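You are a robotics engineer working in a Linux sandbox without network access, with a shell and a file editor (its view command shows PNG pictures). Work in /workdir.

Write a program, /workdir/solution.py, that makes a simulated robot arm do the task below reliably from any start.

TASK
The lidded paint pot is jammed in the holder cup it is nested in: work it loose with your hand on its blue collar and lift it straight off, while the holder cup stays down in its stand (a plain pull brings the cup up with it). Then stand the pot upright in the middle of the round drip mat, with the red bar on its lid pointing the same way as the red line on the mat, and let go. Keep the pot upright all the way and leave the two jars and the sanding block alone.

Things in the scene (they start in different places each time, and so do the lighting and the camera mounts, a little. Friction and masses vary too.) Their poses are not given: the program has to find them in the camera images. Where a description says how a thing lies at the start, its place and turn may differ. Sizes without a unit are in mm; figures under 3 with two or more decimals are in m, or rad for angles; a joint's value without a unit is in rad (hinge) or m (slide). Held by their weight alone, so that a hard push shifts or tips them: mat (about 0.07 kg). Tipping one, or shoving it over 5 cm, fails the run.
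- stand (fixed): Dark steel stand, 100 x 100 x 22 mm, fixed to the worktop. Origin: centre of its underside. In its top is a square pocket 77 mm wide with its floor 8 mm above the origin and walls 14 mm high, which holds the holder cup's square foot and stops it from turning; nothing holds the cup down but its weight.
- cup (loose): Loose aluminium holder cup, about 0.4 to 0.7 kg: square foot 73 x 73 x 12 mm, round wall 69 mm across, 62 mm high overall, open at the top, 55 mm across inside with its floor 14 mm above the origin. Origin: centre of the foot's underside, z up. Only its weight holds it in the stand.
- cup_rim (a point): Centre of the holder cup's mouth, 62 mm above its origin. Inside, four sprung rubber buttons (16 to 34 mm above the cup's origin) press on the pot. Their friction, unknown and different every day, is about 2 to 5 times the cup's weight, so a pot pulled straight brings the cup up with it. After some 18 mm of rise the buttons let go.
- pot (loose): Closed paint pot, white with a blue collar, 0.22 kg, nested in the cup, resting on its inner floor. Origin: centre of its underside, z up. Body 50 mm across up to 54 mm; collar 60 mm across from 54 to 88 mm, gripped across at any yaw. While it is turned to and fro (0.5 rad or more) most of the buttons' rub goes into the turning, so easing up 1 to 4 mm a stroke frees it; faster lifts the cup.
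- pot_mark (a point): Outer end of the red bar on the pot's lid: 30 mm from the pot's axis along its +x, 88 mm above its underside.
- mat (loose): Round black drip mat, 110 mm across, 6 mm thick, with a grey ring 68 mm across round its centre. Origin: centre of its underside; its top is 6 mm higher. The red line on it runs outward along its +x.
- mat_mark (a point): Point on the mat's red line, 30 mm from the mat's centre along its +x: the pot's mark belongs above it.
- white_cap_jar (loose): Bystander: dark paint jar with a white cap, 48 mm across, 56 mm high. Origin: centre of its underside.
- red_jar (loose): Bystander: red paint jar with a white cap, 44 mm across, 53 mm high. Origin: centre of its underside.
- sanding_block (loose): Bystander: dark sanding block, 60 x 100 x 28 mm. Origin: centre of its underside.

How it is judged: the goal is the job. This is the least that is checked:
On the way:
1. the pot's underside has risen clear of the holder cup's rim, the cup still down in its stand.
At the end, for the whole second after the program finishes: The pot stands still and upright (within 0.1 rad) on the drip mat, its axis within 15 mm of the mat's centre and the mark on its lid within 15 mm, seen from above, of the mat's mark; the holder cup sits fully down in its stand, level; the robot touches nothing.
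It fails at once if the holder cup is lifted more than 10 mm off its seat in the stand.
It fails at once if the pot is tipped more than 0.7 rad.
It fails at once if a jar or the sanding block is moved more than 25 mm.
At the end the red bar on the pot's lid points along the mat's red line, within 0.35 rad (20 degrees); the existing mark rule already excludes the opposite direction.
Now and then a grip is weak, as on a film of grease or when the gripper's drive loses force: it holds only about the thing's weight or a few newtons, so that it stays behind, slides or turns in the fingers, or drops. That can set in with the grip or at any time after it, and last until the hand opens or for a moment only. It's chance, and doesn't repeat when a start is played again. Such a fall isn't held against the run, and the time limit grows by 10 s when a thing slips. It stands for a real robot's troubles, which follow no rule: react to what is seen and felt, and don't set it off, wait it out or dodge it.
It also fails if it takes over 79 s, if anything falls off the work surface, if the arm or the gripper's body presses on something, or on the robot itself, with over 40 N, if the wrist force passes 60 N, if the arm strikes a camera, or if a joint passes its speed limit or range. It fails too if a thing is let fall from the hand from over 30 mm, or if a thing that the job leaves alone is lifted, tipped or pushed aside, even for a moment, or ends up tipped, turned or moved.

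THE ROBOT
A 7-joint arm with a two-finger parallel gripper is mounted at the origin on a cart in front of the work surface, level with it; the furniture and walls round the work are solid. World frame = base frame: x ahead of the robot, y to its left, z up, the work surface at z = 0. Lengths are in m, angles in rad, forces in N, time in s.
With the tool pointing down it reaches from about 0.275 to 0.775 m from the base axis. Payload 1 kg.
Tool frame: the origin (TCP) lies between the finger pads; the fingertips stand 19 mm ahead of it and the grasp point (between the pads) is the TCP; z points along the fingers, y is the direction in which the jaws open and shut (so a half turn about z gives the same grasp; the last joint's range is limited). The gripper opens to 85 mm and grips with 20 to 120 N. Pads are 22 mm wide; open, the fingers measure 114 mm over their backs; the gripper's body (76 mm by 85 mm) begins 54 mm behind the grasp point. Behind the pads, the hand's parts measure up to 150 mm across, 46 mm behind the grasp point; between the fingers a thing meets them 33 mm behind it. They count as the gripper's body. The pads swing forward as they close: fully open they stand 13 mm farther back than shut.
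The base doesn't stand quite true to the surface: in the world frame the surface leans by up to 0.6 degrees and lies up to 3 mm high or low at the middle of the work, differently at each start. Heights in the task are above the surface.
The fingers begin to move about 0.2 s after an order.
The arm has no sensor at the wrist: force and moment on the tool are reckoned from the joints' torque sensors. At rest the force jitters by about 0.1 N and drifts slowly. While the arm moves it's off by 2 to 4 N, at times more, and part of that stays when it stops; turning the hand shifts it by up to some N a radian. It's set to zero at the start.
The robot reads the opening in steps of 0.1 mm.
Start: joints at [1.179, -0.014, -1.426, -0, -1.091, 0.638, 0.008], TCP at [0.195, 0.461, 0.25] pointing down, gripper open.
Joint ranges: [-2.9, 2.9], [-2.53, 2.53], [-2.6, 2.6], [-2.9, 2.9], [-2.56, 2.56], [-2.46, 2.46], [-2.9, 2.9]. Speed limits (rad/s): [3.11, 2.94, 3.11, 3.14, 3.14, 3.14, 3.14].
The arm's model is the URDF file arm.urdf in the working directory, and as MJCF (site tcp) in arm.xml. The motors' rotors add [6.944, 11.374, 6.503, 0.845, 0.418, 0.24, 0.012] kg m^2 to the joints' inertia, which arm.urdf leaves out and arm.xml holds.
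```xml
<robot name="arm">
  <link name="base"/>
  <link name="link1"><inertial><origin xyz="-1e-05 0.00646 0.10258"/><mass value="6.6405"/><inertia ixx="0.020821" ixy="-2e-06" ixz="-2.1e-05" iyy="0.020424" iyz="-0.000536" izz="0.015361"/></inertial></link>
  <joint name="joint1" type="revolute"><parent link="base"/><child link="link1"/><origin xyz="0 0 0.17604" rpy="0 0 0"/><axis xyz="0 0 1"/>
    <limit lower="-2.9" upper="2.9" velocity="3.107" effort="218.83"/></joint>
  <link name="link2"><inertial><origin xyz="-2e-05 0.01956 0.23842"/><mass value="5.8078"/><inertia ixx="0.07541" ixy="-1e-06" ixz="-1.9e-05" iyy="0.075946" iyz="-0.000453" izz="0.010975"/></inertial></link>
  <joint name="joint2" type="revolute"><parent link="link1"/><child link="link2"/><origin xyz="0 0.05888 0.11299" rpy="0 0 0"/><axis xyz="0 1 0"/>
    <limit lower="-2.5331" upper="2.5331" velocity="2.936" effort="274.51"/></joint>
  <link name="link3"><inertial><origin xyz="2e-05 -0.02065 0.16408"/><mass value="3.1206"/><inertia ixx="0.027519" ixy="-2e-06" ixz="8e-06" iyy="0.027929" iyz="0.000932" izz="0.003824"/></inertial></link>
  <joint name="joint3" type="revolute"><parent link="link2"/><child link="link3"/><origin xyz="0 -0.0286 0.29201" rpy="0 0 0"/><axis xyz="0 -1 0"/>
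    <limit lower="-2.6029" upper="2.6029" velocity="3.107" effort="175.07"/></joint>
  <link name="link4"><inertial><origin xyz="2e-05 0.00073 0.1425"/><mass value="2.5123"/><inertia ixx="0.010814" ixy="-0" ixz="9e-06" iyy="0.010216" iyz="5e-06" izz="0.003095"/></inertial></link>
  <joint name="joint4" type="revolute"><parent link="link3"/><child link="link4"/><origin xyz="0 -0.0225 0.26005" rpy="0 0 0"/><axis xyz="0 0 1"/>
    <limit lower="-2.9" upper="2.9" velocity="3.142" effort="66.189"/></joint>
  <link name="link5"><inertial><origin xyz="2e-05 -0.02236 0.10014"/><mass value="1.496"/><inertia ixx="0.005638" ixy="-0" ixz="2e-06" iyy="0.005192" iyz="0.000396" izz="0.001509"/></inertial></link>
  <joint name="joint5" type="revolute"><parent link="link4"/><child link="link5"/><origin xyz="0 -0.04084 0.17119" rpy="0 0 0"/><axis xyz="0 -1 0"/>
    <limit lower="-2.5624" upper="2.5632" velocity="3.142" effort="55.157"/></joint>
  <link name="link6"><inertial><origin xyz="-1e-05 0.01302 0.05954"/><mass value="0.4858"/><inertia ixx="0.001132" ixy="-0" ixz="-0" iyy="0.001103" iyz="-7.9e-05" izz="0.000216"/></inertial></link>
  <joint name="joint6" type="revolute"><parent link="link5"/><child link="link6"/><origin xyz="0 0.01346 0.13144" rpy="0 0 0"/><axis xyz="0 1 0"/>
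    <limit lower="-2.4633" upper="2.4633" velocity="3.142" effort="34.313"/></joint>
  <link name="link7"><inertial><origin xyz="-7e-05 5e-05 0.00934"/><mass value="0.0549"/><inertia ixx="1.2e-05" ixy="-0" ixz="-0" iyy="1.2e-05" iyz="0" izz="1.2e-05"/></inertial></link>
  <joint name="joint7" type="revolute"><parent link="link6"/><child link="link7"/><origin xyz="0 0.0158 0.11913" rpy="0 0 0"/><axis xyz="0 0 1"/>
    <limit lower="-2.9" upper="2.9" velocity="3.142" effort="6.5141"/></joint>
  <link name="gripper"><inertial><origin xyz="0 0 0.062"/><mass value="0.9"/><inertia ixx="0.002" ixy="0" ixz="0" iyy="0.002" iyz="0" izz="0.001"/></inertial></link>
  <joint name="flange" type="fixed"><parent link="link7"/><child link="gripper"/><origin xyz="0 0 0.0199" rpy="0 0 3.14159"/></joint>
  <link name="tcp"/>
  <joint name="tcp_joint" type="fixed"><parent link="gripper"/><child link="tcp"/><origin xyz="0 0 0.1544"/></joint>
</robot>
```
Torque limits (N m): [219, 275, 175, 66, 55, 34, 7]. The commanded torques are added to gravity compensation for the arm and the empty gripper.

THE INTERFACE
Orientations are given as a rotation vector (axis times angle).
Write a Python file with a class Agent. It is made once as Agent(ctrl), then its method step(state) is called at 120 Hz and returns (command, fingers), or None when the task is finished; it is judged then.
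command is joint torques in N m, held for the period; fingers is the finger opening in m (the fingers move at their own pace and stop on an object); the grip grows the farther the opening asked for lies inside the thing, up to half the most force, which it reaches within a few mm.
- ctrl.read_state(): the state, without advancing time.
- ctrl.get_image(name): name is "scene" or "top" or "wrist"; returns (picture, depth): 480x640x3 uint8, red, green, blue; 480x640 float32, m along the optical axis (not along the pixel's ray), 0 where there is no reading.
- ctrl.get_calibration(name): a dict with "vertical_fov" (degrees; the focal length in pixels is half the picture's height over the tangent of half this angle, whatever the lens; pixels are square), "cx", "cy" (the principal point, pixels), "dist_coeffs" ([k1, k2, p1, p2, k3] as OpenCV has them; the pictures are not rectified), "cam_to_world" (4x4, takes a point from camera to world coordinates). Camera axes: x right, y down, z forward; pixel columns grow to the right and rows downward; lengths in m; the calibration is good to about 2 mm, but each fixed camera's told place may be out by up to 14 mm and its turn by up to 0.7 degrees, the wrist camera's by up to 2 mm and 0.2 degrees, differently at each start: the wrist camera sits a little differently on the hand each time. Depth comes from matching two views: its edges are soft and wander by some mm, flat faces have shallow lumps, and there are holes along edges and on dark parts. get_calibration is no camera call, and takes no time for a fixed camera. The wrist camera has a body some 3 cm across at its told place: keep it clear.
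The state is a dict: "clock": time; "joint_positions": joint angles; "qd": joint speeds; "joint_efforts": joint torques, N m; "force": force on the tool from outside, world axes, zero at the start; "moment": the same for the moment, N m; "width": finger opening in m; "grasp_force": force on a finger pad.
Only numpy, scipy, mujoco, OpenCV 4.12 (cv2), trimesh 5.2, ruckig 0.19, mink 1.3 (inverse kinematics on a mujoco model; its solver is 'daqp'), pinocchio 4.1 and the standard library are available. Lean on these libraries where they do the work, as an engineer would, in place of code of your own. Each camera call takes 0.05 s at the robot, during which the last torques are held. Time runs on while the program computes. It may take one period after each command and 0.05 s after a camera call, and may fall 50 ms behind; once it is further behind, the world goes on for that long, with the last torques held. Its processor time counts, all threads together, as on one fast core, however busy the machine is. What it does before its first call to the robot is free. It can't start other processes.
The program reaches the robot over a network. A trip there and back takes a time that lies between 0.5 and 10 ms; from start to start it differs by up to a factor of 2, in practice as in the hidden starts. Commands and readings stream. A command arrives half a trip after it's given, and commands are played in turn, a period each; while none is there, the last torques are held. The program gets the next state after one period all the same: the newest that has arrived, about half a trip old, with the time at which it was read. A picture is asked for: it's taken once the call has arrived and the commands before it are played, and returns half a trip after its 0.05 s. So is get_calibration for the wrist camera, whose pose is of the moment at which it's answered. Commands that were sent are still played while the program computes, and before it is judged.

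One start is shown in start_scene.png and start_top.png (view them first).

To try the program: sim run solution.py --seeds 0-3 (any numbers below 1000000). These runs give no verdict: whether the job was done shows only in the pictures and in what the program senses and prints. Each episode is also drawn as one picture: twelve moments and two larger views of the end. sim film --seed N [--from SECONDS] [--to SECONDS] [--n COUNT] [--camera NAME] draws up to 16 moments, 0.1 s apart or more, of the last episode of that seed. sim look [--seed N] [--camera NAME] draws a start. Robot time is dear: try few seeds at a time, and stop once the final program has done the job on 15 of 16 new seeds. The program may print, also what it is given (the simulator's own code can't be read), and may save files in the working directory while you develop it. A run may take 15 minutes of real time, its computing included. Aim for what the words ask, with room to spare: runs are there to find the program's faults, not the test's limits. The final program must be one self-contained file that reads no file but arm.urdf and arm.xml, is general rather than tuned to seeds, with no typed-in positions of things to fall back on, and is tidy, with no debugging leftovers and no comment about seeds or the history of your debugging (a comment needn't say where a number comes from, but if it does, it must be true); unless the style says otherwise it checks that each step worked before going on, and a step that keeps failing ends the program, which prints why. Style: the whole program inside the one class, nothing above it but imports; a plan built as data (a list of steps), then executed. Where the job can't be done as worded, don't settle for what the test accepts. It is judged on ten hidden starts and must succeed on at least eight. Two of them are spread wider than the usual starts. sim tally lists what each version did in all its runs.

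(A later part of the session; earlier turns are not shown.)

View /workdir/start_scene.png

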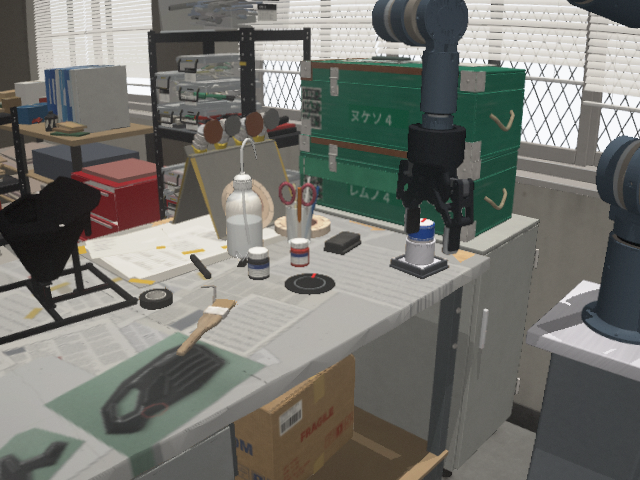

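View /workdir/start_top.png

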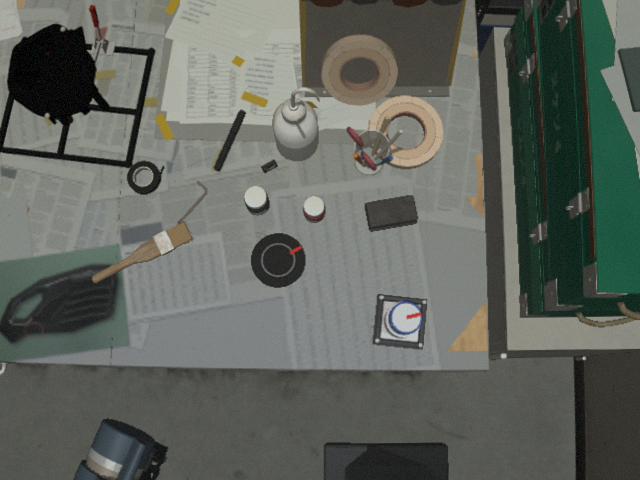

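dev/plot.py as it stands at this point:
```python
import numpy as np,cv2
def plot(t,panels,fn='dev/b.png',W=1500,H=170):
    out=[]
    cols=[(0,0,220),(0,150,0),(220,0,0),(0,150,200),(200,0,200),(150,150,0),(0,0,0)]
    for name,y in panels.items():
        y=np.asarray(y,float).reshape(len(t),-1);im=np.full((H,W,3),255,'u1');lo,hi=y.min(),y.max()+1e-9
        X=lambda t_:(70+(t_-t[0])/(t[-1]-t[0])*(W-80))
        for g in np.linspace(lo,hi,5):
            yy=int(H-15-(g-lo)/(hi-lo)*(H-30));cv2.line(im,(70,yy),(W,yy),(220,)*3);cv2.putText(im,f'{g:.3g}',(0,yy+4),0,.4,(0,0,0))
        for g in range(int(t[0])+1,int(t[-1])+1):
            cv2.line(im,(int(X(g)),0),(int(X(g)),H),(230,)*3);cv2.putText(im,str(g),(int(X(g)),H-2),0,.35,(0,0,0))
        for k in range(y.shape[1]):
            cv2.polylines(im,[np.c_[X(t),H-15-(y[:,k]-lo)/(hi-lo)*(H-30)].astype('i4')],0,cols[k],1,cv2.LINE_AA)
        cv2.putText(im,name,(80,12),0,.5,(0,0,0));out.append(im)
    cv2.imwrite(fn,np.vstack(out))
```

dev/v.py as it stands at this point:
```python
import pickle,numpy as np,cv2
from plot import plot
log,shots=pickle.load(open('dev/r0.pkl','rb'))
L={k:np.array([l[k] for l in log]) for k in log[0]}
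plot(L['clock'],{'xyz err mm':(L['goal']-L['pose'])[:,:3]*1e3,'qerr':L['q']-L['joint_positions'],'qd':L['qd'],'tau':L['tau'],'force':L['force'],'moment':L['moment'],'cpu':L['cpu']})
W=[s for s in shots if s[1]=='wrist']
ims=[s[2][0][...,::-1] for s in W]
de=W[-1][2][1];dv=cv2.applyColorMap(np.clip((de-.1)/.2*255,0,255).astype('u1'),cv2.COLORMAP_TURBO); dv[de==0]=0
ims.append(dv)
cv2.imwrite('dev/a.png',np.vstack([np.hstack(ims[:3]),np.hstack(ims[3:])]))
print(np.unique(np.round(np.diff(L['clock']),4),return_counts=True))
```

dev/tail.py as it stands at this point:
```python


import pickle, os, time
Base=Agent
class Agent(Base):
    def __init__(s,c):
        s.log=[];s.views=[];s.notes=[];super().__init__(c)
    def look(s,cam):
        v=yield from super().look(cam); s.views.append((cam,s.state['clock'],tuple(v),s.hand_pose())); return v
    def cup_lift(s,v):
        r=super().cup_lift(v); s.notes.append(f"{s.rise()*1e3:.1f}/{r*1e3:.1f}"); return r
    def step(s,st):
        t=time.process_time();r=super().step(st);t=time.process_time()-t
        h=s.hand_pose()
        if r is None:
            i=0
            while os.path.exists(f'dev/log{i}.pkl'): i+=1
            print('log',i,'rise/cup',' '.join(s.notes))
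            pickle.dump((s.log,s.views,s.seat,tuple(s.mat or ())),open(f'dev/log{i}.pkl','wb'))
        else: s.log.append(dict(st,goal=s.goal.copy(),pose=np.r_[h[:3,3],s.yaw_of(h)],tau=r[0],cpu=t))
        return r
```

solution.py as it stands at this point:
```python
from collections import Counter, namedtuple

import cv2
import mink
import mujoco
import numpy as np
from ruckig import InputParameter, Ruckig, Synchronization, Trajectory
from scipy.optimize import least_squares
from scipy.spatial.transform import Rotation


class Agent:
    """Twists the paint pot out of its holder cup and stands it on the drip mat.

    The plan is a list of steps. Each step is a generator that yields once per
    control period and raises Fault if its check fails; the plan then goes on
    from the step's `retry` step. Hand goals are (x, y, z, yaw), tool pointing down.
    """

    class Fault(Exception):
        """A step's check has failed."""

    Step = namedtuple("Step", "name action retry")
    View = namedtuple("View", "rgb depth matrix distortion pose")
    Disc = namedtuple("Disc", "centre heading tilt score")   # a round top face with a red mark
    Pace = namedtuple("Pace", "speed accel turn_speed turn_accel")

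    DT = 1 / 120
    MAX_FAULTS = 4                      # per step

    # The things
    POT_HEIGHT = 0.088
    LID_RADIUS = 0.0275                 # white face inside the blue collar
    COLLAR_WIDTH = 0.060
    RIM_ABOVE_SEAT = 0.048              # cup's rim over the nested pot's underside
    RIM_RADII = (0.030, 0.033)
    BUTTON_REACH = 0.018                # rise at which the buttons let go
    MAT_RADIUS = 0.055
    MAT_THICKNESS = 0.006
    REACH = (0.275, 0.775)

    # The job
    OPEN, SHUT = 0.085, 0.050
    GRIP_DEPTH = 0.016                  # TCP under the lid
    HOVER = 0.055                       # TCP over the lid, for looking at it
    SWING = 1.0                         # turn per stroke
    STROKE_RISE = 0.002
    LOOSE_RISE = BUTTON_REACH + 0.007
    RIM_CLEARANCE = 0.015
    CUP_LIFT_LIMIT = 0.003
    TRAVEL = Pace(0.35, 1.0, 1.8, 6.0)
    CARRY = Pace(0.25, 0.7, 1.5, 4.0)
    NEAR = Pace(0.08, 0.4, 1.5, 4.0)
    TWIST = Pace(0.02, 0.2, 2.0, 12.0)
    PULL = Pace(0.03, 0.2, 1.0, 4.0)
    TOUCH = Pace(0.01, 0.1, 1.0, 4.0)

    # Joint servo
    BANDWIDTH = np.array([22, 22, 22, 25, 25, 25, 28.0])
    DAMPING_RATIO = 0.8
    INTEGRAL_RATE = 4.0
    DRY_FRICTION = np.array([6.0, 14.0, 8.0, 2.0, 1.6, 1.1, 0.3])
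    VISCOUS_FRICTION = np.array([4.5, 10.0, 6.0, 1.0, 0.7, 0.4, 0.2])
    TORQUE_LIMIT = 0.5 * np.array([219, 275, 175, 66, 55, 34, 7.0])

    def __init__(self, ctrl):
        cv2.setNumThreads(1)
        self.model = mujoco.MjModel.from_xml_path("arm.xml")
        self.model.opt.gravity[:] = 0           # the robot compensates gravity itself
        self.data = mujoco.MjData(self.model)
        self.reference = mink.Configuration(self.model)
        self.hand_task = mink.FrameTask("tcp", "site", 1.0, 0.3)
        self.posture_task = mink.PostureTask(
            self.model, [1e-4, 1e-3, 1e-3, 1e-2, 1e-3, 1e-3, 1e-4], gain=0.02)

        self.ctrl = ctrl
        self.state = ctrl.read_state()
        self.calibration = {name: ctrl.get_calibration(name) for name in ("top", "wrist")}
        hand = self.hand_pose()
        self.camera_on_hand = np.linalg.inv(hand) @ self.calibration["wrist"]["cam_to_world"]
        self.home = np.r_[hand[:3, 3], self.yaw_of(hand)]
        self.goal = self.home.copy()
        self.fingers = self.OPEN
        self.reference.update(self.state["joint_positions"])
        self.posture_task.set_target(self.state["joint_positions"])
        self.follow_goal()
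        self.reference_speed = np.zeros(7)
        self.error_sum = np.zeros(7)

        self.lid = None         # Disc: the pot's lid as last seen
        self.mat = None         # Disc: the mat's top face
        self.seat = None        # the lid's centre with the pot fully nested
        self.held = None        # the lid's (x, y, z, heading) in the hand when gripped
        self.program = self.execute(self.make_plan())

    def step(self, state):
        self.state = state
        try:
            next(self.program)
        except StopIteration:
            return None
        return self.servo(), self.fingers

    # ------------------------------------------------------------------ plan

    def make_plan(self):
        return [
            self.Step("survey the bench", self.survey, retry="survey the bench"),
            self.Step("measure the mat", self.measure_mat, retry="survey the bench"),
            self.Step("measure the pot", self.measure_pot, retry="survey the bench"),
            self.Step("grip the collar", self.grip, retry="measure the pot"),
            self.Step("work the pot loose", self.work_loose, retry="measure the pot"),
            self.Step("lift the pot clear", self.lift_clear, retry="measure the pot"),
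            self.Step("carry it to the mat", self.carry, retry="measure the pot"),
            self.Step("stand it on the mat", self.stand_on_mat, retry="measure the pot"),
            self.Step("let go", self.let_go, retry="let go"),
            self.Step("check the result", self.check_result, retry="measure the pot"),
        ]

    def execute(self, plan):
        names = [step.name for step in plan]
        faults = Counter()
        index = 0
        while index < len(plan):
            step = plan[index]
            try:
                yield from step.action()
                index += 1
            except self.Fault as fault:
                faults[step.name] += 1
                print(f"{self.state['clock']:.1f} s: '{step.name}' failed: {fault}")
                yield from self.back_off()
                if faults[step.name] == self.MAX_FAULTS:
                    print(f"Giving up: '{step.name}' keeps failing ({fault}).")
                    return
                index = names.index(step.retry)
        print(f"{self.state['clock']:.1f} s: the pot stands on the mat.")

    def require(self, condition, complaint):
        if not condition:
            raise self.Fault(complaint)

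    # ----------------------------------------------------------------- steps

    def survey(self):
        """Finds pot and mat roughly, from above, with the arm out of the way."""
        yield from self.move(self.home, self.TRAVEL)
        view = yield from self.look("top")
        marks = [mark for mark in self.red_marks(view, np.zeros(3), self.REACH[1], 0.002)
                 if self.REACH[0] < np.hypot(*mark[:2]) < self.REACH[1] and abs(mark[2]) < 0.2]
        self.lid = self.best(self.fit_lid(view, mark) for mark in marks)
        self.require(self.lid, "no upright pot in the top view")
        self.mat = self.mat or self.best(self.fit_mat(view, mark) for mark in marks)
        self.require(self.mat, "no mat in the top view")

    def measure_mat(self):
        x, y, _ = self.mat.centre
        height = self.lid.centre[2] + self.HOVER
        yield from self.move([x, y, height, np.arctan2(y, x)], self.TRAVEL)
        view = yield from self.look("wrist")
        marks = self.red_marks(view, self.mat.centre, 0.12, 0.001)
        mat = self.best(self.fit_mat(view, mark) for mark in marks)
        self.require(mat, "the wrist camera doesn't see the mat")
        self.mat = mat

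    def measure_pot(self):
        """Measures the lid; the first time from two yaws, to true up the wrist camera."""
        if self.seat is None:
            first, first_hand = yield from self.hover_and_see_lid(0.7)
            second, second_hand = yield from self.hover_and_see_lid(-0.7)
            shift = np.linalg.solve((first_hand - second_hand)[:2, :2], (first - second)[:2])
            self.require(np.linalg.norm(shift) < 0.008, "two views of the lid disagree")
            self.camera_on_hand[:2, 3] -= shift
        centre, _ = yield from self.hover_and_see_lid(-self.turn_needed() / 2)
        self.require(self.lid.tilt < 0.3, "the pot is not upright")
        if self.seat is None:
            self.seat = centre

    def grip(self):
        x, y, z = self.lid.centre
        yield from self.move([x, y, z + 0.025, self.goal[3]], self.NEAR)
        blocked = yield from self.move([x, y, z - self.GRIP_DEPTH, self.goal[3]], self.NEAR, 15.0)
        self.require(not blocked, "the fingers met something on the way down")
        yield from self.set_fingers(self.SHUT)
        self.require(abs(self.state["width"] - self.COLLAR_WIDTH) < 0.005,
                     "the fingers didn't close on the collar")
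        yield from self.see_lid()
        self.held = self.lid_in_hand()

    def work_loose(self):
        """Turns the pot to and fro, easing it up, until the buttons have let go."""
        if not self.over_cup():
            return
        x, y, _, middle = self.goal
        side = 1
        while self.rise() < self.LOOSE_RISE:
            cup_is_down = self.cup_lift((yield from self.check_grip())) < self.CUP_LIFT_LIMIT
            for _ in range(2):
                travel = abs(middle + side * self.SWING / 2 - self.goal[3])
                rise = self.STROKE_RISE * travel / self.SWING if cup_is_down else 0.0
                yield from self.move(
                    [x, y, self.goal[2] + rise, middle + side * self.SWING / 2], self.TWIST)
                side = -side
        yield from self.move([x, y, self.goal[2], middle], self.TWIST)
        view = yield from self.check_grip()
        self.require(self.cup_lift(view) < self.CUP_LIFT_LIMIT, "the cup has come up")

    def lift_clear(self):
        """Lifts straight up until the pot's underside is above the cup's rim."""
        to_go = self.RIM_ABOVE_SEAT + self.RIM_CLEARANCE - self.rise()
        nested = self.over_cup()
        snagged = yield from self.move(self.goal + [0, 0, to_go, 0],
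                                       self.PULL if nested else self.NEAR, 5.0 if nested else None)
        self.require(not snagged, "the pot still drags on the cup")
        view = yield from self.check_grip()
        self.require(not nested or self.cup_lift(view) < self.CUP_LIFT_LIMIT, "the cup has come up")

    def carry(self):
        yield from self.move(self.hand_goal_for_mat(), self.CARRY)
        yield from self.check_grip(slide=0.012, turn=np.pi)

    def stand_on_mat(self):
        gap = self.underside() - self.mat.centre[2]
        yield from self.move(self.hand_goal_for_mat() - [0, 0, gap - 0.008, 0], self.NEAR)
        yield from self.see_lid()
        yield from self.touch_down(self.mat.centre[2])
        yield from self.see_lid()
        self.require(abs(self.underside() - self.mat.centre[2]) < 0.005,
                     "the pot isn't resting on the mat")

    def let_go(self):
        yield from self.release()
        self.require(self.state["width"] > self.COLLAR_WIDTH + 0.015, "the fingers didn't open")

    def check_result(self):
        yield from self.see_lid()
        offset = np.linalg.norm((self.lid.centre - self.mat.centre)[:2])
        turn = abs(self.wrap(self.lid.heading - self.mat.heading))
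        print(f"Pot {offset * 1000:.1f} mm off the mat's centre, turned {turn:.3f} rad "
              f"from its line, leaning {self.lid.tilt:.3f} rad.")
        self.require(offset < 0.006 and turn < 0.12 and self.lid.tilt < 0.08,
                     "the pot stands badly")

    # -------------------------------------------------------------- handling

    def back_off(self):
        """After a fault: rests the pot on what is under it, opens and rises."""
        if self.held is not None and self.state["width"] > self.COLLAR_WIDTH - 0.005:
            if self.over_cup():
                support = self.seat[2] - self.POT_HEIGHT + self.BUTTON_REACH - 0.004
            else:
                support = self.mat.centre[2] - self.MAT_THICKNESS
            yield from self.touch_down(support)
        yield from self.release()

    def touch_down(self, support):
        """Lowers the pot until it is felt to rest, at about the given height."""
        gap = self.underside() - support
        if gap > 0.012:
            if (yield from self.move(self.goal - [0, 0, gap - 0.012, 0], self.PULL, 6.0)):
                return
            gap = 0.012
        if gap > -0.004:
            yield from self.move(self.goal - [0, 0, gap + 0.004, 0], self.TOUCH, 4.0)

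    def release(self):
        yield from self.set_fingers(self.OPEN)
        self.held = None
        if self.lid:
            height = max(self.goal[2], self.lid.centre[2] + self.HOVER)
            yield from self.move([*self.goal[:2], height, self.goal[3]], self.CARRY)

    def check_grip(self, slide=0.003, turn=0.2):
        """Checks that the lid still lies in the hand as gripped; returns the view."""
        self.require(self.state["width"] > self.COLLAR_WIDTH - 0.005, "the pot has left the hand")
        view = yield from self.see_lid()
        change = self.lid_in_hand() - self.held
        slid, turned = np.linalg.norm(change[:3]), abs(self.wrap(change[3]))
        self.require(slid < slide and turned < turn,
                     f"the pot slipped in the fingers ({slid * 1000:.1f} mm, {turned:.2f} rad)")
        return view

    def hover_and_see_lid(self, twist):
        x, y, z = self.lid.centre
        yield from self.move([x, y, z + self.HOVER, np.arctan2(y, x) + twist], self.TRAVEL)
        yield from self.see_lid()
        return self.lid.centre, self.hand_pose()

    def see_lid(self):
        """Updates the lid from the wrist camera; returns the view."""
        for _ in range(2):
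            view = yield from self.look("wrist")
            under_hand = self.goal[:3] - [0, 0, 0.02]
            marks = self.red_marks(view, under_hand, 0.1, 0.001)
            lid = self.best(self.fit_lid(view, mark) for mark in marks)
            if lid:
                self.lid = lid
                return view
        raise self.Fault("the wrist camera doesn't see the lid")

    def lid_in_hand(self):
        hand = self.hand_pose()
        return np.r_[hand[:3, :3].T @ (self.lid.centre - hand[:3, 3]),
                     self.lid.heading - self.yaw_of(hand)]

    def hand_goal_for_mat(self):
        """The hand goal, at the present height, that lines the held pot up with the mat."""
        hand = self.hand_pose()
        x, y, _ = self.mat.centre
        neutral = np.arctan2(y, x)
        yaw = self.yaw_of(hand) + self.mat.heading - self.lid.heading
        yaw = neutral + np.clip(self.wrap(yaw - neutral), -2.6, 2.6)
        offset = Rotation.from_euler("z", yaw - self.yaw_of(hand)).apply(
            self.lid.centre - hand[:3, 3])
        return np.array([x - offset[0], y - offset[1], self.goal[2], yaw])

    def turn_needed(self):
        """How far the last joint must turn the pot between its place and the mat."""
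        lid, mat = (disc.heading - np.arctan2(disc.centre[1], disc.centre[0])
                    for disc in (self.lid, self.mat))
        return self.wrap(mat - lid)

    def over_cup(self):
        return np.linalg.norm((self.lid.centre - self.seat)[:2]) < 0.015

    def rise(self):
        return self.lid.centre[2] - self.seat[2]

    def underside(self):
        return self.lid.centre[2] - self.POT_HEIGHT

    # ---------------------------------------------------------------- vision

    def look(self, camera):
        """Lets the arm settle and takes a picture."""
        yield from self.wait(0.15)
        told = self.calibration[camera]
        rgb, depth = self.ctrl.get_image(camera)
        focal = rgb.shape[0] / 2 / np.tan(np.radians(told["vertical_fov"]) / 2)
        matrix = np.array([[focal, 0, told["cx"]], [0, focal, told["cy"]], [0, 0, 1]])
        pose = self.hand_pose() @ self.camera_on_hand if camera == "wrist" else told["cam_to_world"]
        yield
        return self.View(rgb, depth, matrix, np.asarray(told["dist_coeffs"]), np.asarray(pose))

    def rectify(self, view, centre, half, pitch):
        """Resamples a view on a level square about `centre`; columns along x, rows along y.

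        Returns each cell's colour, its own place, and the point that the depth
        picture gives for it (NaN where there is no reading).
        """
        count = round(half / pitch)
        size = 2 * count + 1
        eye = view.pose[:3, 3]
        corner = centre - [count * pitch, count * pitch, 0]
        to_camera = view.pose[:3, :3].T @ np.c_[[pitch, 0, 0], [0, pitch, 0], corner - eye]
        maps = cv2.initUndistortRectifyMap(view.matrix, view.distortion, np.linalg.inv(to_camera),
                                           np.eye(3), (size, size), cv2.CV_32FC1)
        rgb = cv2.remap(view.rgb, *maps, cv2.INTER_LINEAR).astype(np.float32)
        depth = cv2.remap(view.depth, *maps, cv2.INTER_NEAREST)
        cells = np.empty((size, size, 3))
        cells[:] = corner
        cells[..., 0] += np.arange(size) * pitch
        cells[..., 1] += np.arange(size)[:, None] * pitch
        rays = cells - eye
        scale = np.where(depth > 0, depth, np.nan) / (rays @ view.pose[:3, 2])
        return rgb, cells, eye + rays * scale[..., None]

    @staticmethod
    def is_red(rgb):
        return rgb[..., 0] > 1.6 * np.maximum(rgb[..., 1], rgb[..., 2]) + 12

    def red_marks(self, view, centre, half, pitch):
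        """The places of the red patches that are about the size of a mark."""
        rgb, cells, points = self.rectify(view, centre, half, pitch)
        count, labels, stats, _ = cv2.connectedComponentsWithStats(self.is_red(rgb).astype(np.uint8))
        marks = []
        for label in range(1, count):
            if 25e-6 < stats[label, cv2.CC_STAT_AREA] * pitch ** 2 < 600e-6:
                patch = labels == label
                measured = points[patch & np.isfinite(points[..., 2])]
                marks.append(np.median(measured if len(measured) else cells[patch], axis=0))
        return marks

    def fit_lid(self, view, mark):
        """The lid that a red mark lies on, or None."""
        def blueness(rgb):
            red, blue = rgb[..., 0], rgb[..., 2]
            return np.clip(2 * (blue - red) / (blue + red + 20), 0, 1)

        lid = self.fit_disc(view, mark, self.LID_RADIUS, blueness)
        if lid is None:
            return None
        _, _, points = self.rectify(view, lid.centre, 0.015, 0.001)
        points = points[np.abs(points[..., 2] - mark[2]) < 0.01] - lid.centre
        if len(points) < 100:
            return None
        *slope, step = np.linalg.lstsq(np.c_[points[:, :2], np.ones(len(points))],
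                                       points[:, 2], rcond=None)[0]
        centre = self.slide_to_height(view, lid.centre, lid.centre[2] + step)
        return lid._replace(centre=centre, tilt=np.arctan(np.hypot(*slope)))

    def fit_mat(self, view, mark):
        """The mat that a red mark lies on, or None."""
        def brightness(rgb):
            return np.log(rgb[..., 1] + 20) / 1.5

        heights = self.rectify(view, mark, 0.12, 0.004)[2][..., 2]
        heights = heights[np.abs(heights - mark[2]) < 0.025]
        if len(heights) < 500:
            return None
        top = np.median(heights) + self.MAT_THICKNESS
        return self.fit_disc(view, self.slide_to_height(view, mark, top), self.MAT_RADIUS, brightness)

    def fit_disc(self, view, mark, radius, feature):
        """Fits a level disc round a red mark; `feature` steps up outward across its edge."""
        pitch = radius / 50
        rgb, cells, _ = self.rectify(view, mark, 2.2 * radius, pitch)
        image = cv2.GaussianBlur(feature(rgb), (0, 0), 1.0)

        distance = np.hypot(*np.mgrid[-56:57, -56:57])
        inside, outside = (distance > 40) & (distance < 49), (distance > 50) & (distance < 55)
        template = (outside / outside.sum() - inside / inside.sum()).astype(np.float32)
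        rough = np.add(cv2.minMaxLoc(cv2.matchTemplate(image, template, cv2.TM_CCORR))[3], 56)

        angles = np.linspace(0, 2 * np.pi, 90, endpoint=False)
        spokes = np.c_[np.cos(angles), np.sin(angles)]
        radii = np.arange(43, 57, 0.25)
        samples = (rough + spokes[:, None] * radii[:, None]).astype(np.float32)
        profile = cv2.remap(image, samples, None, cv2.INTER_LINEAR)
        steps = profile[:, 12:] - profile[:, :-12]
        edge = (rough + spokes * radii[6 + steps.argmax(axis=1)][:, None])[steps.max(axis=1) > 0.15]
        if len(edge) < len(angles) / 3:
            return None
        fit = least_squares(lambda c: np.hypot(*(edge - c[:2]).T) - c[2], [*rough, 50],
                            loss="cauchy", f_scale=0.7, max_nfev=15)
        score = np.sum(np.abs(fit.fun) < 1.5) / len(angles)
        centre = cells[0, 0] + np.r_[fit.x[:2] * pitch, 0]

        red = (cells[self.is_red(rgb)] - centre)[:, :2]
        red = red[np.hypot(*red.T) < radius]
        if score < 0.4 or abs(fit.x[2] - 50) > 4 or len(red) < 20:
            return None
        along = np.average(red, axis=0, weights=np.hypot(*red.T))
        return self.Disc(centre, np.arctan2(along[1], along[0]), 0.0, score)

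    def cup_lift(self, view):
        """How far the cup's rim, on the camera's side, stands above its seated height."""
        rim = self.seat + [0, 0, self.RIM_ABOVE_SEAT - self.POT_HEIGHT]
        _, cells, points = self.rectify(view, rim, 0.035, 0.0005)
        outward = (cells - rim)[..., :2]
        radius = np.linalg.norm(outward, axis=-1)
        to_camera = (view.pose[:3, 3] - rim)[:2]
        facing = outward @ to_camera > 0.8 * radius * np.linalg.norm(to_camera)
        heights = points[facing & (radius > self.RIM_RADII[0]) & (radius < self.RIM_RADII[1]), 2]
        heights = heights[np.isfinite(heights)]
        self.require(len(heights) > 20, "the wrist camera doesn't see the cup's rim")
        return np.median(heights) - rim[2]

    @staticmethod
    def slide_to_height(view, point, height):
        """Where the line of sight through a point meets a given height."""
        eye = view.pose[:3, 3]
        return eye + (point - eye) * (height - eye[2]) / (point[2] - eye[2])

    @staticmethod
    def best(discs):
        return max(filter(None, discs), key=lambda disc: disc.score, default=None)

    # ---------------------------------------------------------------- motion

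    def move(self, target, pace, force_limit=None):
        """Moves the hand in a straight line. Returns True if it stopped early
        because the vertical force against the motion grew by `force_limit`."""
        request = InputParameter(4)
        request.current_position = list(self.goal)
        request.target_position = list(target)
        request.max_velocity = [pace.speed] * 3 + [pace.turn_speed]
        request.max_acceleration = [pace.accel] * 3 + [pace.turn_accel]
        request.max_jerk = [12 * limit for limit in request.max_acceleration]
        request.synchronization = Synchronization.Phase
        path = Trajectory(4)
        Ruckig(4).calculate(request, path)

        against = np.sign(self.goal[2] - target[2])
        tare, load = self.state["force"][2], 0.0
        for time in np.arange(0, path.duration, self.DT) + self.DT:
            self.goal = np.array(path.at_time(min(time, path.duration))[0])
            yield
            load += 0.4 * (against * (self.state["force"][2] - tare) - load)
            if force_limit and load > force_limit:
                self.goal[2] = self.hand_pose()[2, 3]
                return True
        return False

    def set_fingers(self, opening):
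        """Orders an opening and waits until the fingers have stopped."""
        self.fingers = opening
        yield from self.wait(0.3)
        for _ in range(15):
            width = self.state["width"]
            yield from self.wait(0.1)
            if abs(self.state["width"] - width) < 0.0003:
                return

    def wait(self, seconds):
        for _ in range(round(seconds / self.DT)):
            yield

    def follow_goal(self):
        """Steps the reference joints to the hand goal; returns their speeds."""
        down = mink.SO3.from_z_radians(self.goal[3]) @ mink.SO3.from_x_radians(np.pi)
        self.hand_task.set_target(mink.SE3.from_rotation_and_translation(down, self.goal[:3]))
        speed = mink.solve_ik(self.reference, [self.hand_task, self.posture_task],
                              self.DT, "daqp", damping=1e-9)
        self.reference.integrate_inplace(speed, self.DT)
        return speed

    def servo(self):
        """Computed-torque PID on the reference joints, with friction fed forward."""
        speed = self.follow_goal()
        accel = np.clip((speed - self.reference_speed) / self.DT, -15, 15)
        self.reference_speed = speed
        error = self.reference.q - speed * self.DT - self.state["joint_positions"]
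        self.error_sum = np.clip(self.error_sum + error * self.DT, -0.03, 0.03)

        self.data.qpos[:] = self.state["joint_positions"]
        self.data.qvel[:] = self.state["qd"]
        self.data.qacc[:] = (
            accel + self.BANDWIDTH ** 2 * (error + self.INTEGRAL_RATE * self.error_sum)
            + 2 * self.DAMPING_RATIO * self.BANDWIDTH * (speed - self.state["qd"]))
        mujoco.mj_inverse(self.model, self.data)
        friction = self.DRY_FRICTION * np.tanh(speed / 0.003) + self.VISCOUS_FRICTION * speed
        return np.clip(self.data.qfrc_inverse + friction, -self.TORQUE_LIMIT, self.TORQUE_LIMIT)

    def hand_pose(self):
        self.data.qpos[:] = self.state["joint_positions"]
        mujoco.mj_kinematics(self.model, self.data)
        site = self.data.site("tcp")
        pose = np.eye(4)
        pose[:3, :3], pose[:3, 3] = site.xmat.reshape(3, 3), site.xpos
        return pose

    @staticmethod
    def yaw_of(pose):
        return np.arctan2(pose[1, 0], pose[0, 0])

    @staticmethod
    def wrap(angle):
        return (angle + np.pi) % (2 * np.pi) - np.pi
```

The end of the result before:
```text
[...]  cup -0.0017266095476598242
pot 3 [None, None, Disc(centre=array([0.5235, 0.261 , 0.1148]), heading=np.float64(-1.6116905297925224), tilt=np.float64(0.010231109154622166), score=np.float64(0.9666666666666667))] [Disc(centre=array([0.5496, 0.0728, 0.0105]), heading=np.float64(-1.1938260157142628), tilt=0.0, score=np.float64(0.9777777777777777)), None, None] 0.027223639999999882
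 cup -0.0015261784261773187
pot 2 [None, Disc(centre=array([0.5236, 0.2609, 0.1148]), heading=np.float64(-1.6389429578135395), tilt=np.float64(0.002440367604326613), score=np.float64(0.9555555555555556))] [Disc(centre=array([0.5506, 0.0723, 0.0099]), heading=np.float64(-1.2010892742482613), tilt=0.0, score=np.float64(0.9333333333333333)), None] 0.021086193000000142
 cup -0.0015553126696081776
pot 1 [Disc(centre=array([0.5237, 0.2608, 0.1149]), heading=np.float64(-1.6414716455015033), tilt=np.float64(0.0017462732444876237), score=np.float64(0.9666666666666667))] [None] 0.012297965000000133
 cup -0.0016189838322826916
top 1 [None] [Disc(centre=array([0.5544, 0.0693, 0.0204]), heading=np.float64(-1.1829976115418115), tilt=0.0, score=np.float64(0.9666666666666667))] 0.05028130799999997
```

```bash
cd /workdir; cat > dev/p.py <<'E'
import pickle,numpy as np,cv2,sys
from plot import plot
log,views,seat,mat=pickle.load(open(f'dev/log{sys.argv[1]}.pkl','rb'))
if len(sys.argv)>2: log=[l for l in log if float(sys.argv[2])<l['clock']<float(sys.argv[3])]
L={k:np.array([l[k] for l in log]) for k in log[0]}
plot(L['clock'],{'xyz err mm':(L['goal']-L['pose'])[:,:3]*1e3,'z':np.c_[L['goal'][:,2],L['pose'][:,2]],'yaw':np.c_[L['goal'][:,3],L['pose'][:,3]],'force':L['force'],'fz':L['force'][:,2],'mz':L['moment'][:,2],'width':L['width'],'grasp':L['grasp_force']},H=150)
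W=[v for v in views if v[0]=='wrist' and L['clock'][0]<=v[1]<=L['clock'][-1]+1]
W=[W[i] for i in np.unique(np.linspace(0,len(W)-1,15).astype(int))]
ims=[cv2.putText(np.ascontiguousarray(v[2][0][130:470,180:560,::-1]),f'{v[1]:.1f}',(5,20),0,.7,(0,255,255),2) for v in W]
ims+=[ims[0]*0]*(15-len(ims))
cv2.imwrite('dev/a.png',np.vstack([np.hstack(ims[k:k+5]) for k in (0,5,10)]))
E
cat solution.py dev/tail.py > dev/logged.py; sim run dev/logged.py --seeds 0; python dev/p.py 0
```

View /workdir/dev/b.png

View /workdir/dev/a.png

```text
seed 0: ran (30.55 s, 0.2 s of it while the program computed)
  peaks (forces smoothed over 0.04 s; joint_speed as a share of its limit): {'wrist_N': 26.77, 'joint_speed': 0.7}
  printed:
    Pot 0.6 mm off the mat's centre, turned 0.021 rad from its line, leaning 0.008 rad.
    29.1 s: the pot stands on the mat.
    log 0 rise/cup 0.1/-1.6 1.0/-1.5 6.4/-1.5 10.4/-1.5 14.3/-1.6 18.2/-1.5 22.2/-1.7 26.2/-1.6 30.2/-1.6 63.0/-1.6
seed 0 drawn, picture: /workdir/pics/film_3_0.png
1 run
```

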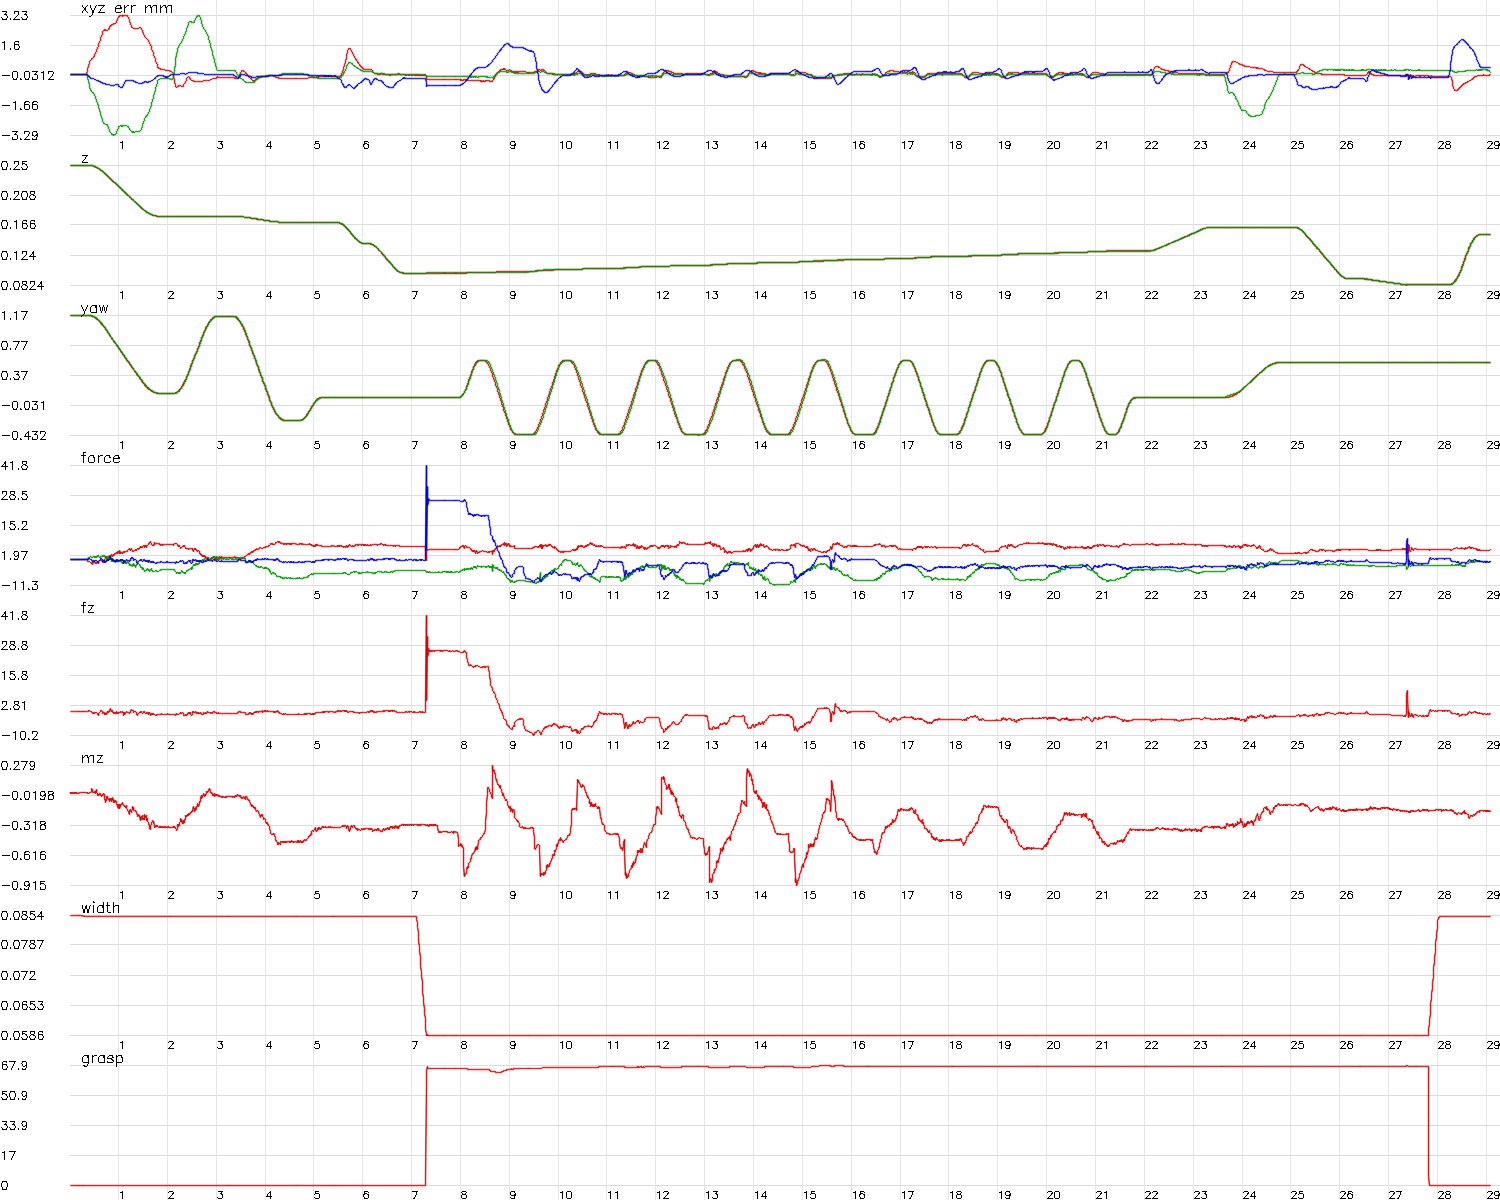

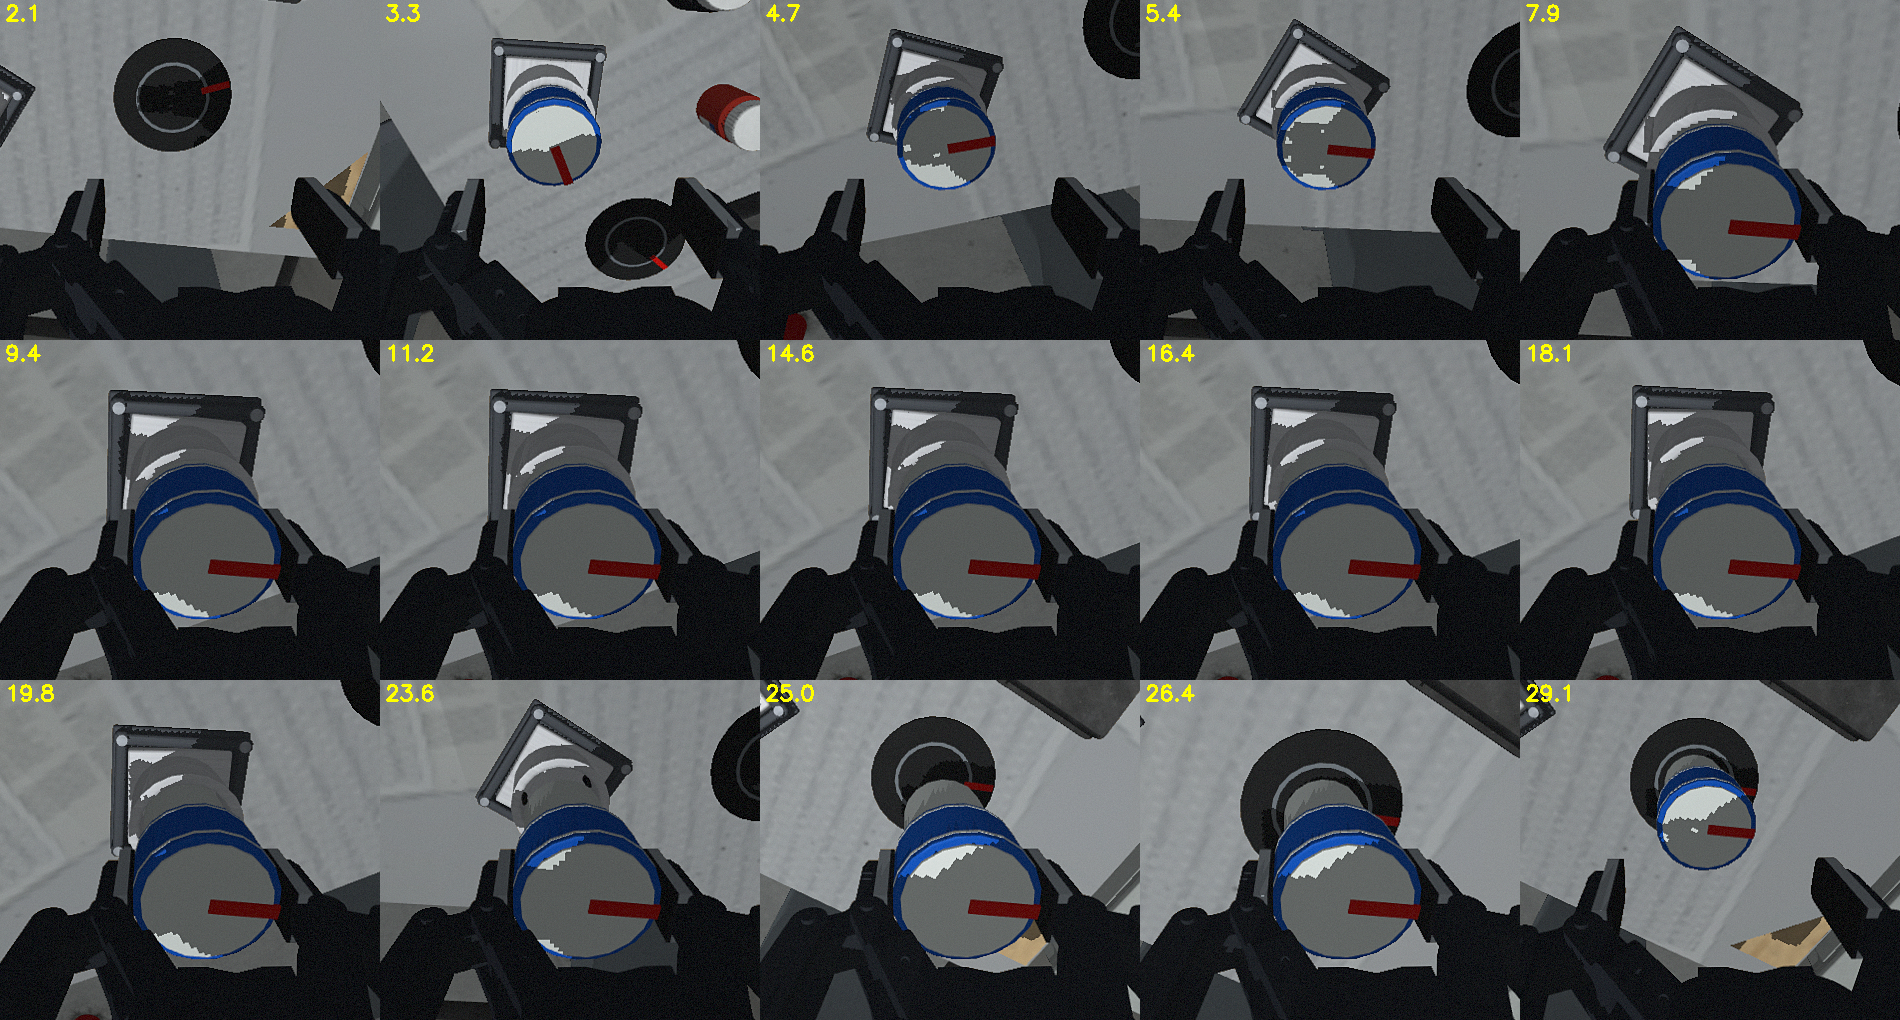

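```bash
cd /workdir; python - <<'E'
s=open('solution.py').read()
def rep(a,b):
    global s
    assert s.count(a)==1,a
    s=s.replace(a,b)
rep('''        yield from self.set_fingers(self.SHUT)
        self.require(abs''','''        yield from self.squeeze()
        self.require(abs''')
rep('''        side = 1
        while self.rise() < self.LOOSE_RISE:
            cup_is_down = self.cup_lift((yield from self.check_grip())) < self.CUP_LIFT_LIMIT
            for _ in range(2):
                travel = abs(middle + side * self.SWING / 2 - self.goal[3])
                rise = self.STROKE_RISE * travel / self.SWING if cup_is_down else 0.0
                yield from self.move(
                    [x, y, self.goal[2] + rise, middle + side * self.SWING / 2], self.TWIST)
                side = -side
        yield from self.move([x, y, self.goal[2], middle], self.TWIST)
        view = yield from self.check_grip()
        self.require(self.cup_lift(view) < self.CUP_LIFT_LIMIT, "the cup has come up")
''','''        cup_is_down = True
        for _ in range(self.MAX_CYCLES):
            for yaw in (middle + self.SWING / 2, middle - self.SWING / 2):
                # Turning without rising lets a lifted cup sink back.
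                share = abs(yaw - self.goal[3]) / self.SWING if cup_is_down else 0.0
                yield from self.move([x, y, self.goal[2] + share * self.STROKE_RISE, yaw], self.TWIST)
            cup_is_down = self.cup_is_down((yield from self.check_grip()))
            if cup_is_down and self.rise() > self.LOOSE_RISE:
                yield from self.move([x, y, self.goal[2], middle], self.TWIST)
                return
        raise self.Fault("the pot doesn't come free of the cup")
''')
rep('''self.require(not nested or self.cup_lift(view) < self.CUP_LIFT_LIMIT, "the cup has come up")''','''self.require(not nested or self.cup_is_down(view), "the cup has come up")''')
rep('''    LOOSE_RISE = BUTTON_REACH + 0.007
''','''    MAX_CYCLES = 14                     # of two strokes each
    LOOSE_RISE = BUTTON_REACH + 0.006
''')
rep('''    CUP_LIFT_LIMIT = 0.003
''','''    CUP_LIFT_LIMIT = 0.002
    FIRM_GRIP = 25.0
''')
rep('''        self.held = None        # the''','''        self.rim = None         # the height of the seated cup's rim
        self.held = None        # the''')
rep('''            first, first_hand = yield from self.hover_and_see_lid(0.7)
            second, second_hand = yield from self.hover_and_see_lid(-0.7)
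            shift = np.linalg.solve((first_hand - second_hand)[:2, :2], (first - second)[:2])
''','''            centres, hands = [], []
            for twist in (0.7, -0.7):
                yield from self.hover_over_lid(twist)
                centres.append(self.lid.centre[:2])
                hands.append(self.hand_pose()[:2, :2])
            shift = np.linalg.solve(hands[0] - hands[1], centres[0] - centres[1])
''')
rep('''        centre, _ = yield from self.hover_and_see_lid(-self.turn_needed() / 2)
''','''        view = yield from self.hover_over_lid(-self.turn_needed() / 2)
''')
rep('''            self.seat = centre
''','''            self.rim = self.rim_height(view, self.lid.centre)
            self.seat = self.lid.centre
''')
rep('''    def hover_and_see_lid(self, twist):
''','''    def hover_over_lid(self, twist):
        """Measures the lid from above, the hand turned by `twist`; returns the view."""
''')
rep('''        yield from self.see_lid()
        return self.lid.centre, self.hand_pose()
''','''        return (yield from self.see_lid())
''')
rep('''    def cup_lift(self, view):
        """How far the cup's rim, on the camera's side, stands above its seated height."""
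        rim = self.seat + [0,''','''    def cup_is_down(self, view):
        return self.rim_height(view, self.seat) - self.rim < self.CUP_LIFT_LIMIT

    def rim_height(self, view, seat):
        """The height of the cup's rim on the camera's side."""
        rim = seat + [0,''')
rep("return np.median(heights) - rim[2]","return np.median(heights)")
rep('''    def release(self):
''','''    def squeeze(self):
        """Closes gently, the hand giving way upward as the pads swing forward."""
        yield from self.set_fingers(self.COLLAR_WIDTH + 0.005)
        tare = self.state["force"][2]
        for _ in range(round(1.2 / self.DT)):
            self.fingers = max(self.SHUT, self.fingers - 0.02 * self.DT)
            push = self.state["force"][2] - tare
            self.goal[2] += 0.0002 * np.clip(push - 3.0, 0, 20) * self.DT
            yield

    def release(self):
''')
rep('''        view = yield from self.see_lid()
        change =''','''        view = yield from self.see_lid()
        self.require(self.state["grasp_force"] > self.FIRM_GRIP, "the grip has gone weak")
        change =''')
open('solution.py','w').write(s)
t=open('dev/tail.py').read()
t=t.replace('''def cup_lift(s,v):
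        r=super().cup_lift(v); s.notes.append(f"{s.rise()*1e3:.1f}/{r*1e3:.1f}"); return r''','''def cup_is_down(s,v):
        r=s.rim_height(v,s.seat)-s.rim; s.notes.append(f"{s.rise()*1e3:.1f}/{r*1e3:.1f}"); return super().cup_is_down(v)''')
open('dev/tail.py','w').write(t)
E
cat solution.py dev/tail.py > dev/logged.py; sim run dev/logged.py --seeds 5-8
```

```text
seed 5: ran (30.75 s, 0.29 s of it while the program computed)
  peaks (forces smoothed over 0.04 s; joint_speed as a share of its limit): {'wrist_N': 23.61, 'joint_speed': 0.71}
  printed:
    Pot 0.4 mm off the mat's centre, turned 0.012 rad from its line, leaning 0.007 rad.
    29.3 s: the pot stands on the mat.
    log 1 rise/cup 3.7/0.3 7.7/-0.2 11.7/-0.1 15.8/-0.2 19.5/-0.1 23.6/-0.1 27.6/-0.1 63.0/-0.0
seed 6: ran (29.21 s, 0.17 s of it while the program computed)
  peaks (forces smoothed over 0.04 s; joint_speed as a share of its limit): {'wrist_N': 16.85, 'joint_speed': 0.72}
  printed:
    Pot 0.7 mm off the mat's centre, turned 0.009 rad from its line, leaning 0.016 rad.
    27.8 s: the pot stands on the mat.
    log 2 rise/cup 3.7/0.0 7.7/-0.0 11.7/-0.1 15.7/-0.1 19.4/-0.1 23.6/-0.1 27.6/-0.1 63.0/-0.0
seed 7: ran (30.9 s, 0.24 s of it while the program computed)
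  peaks (forces smoothed over 0.04 s; joint_speed as a share of its limit): {'wrist_N': 22.81, 'joint_speed': 0.71}
  printed:
    Pot 0.9 mm off the mat's centre, turned 0.024 rad from its line, leaning 0.015 rad.
    29.5 s: the pot stands on the mat.
    log 4 rise/cup 4.1/-0.1 8.0/-0.1 12.0/-0.1 16.1/-0.0 19.8/-0.1 23.9/-0.1 27.9/-0.1 63.0/0.1
seed 8: ran (32.25 s, 0.25 s of it while the program computed)
  peaks (forces smoothed over 0.04 s; joint_speed as a share of its limit): {'wrist_N': 10.11, 'joint_speed': 0.69}
  printed:
    Pot 0.2 mm off the mat's centre, turned 0.020 rad from its line, leaning 0.007 rad.
    30.8 s: the pot stands on the mat.
    log 3 rise/cup 2.6/-0.1 6.9/-0.1 10.9/-0.1 14.9/-0.1 18.4/-0.0 22.7/-0.1 26.7/-0.0 63.0/0.1
seed 5 drawn, picture: /workdir/pics/film_7_5.png
seed 6 drawn, picture: /workdir/pics/film_7_6.png
seed 7 drawn, picture: /workdir/pics/film_7_7.png
seed 8 drawn, picture: /workdir/pics/film_7_8.png
4 run
```

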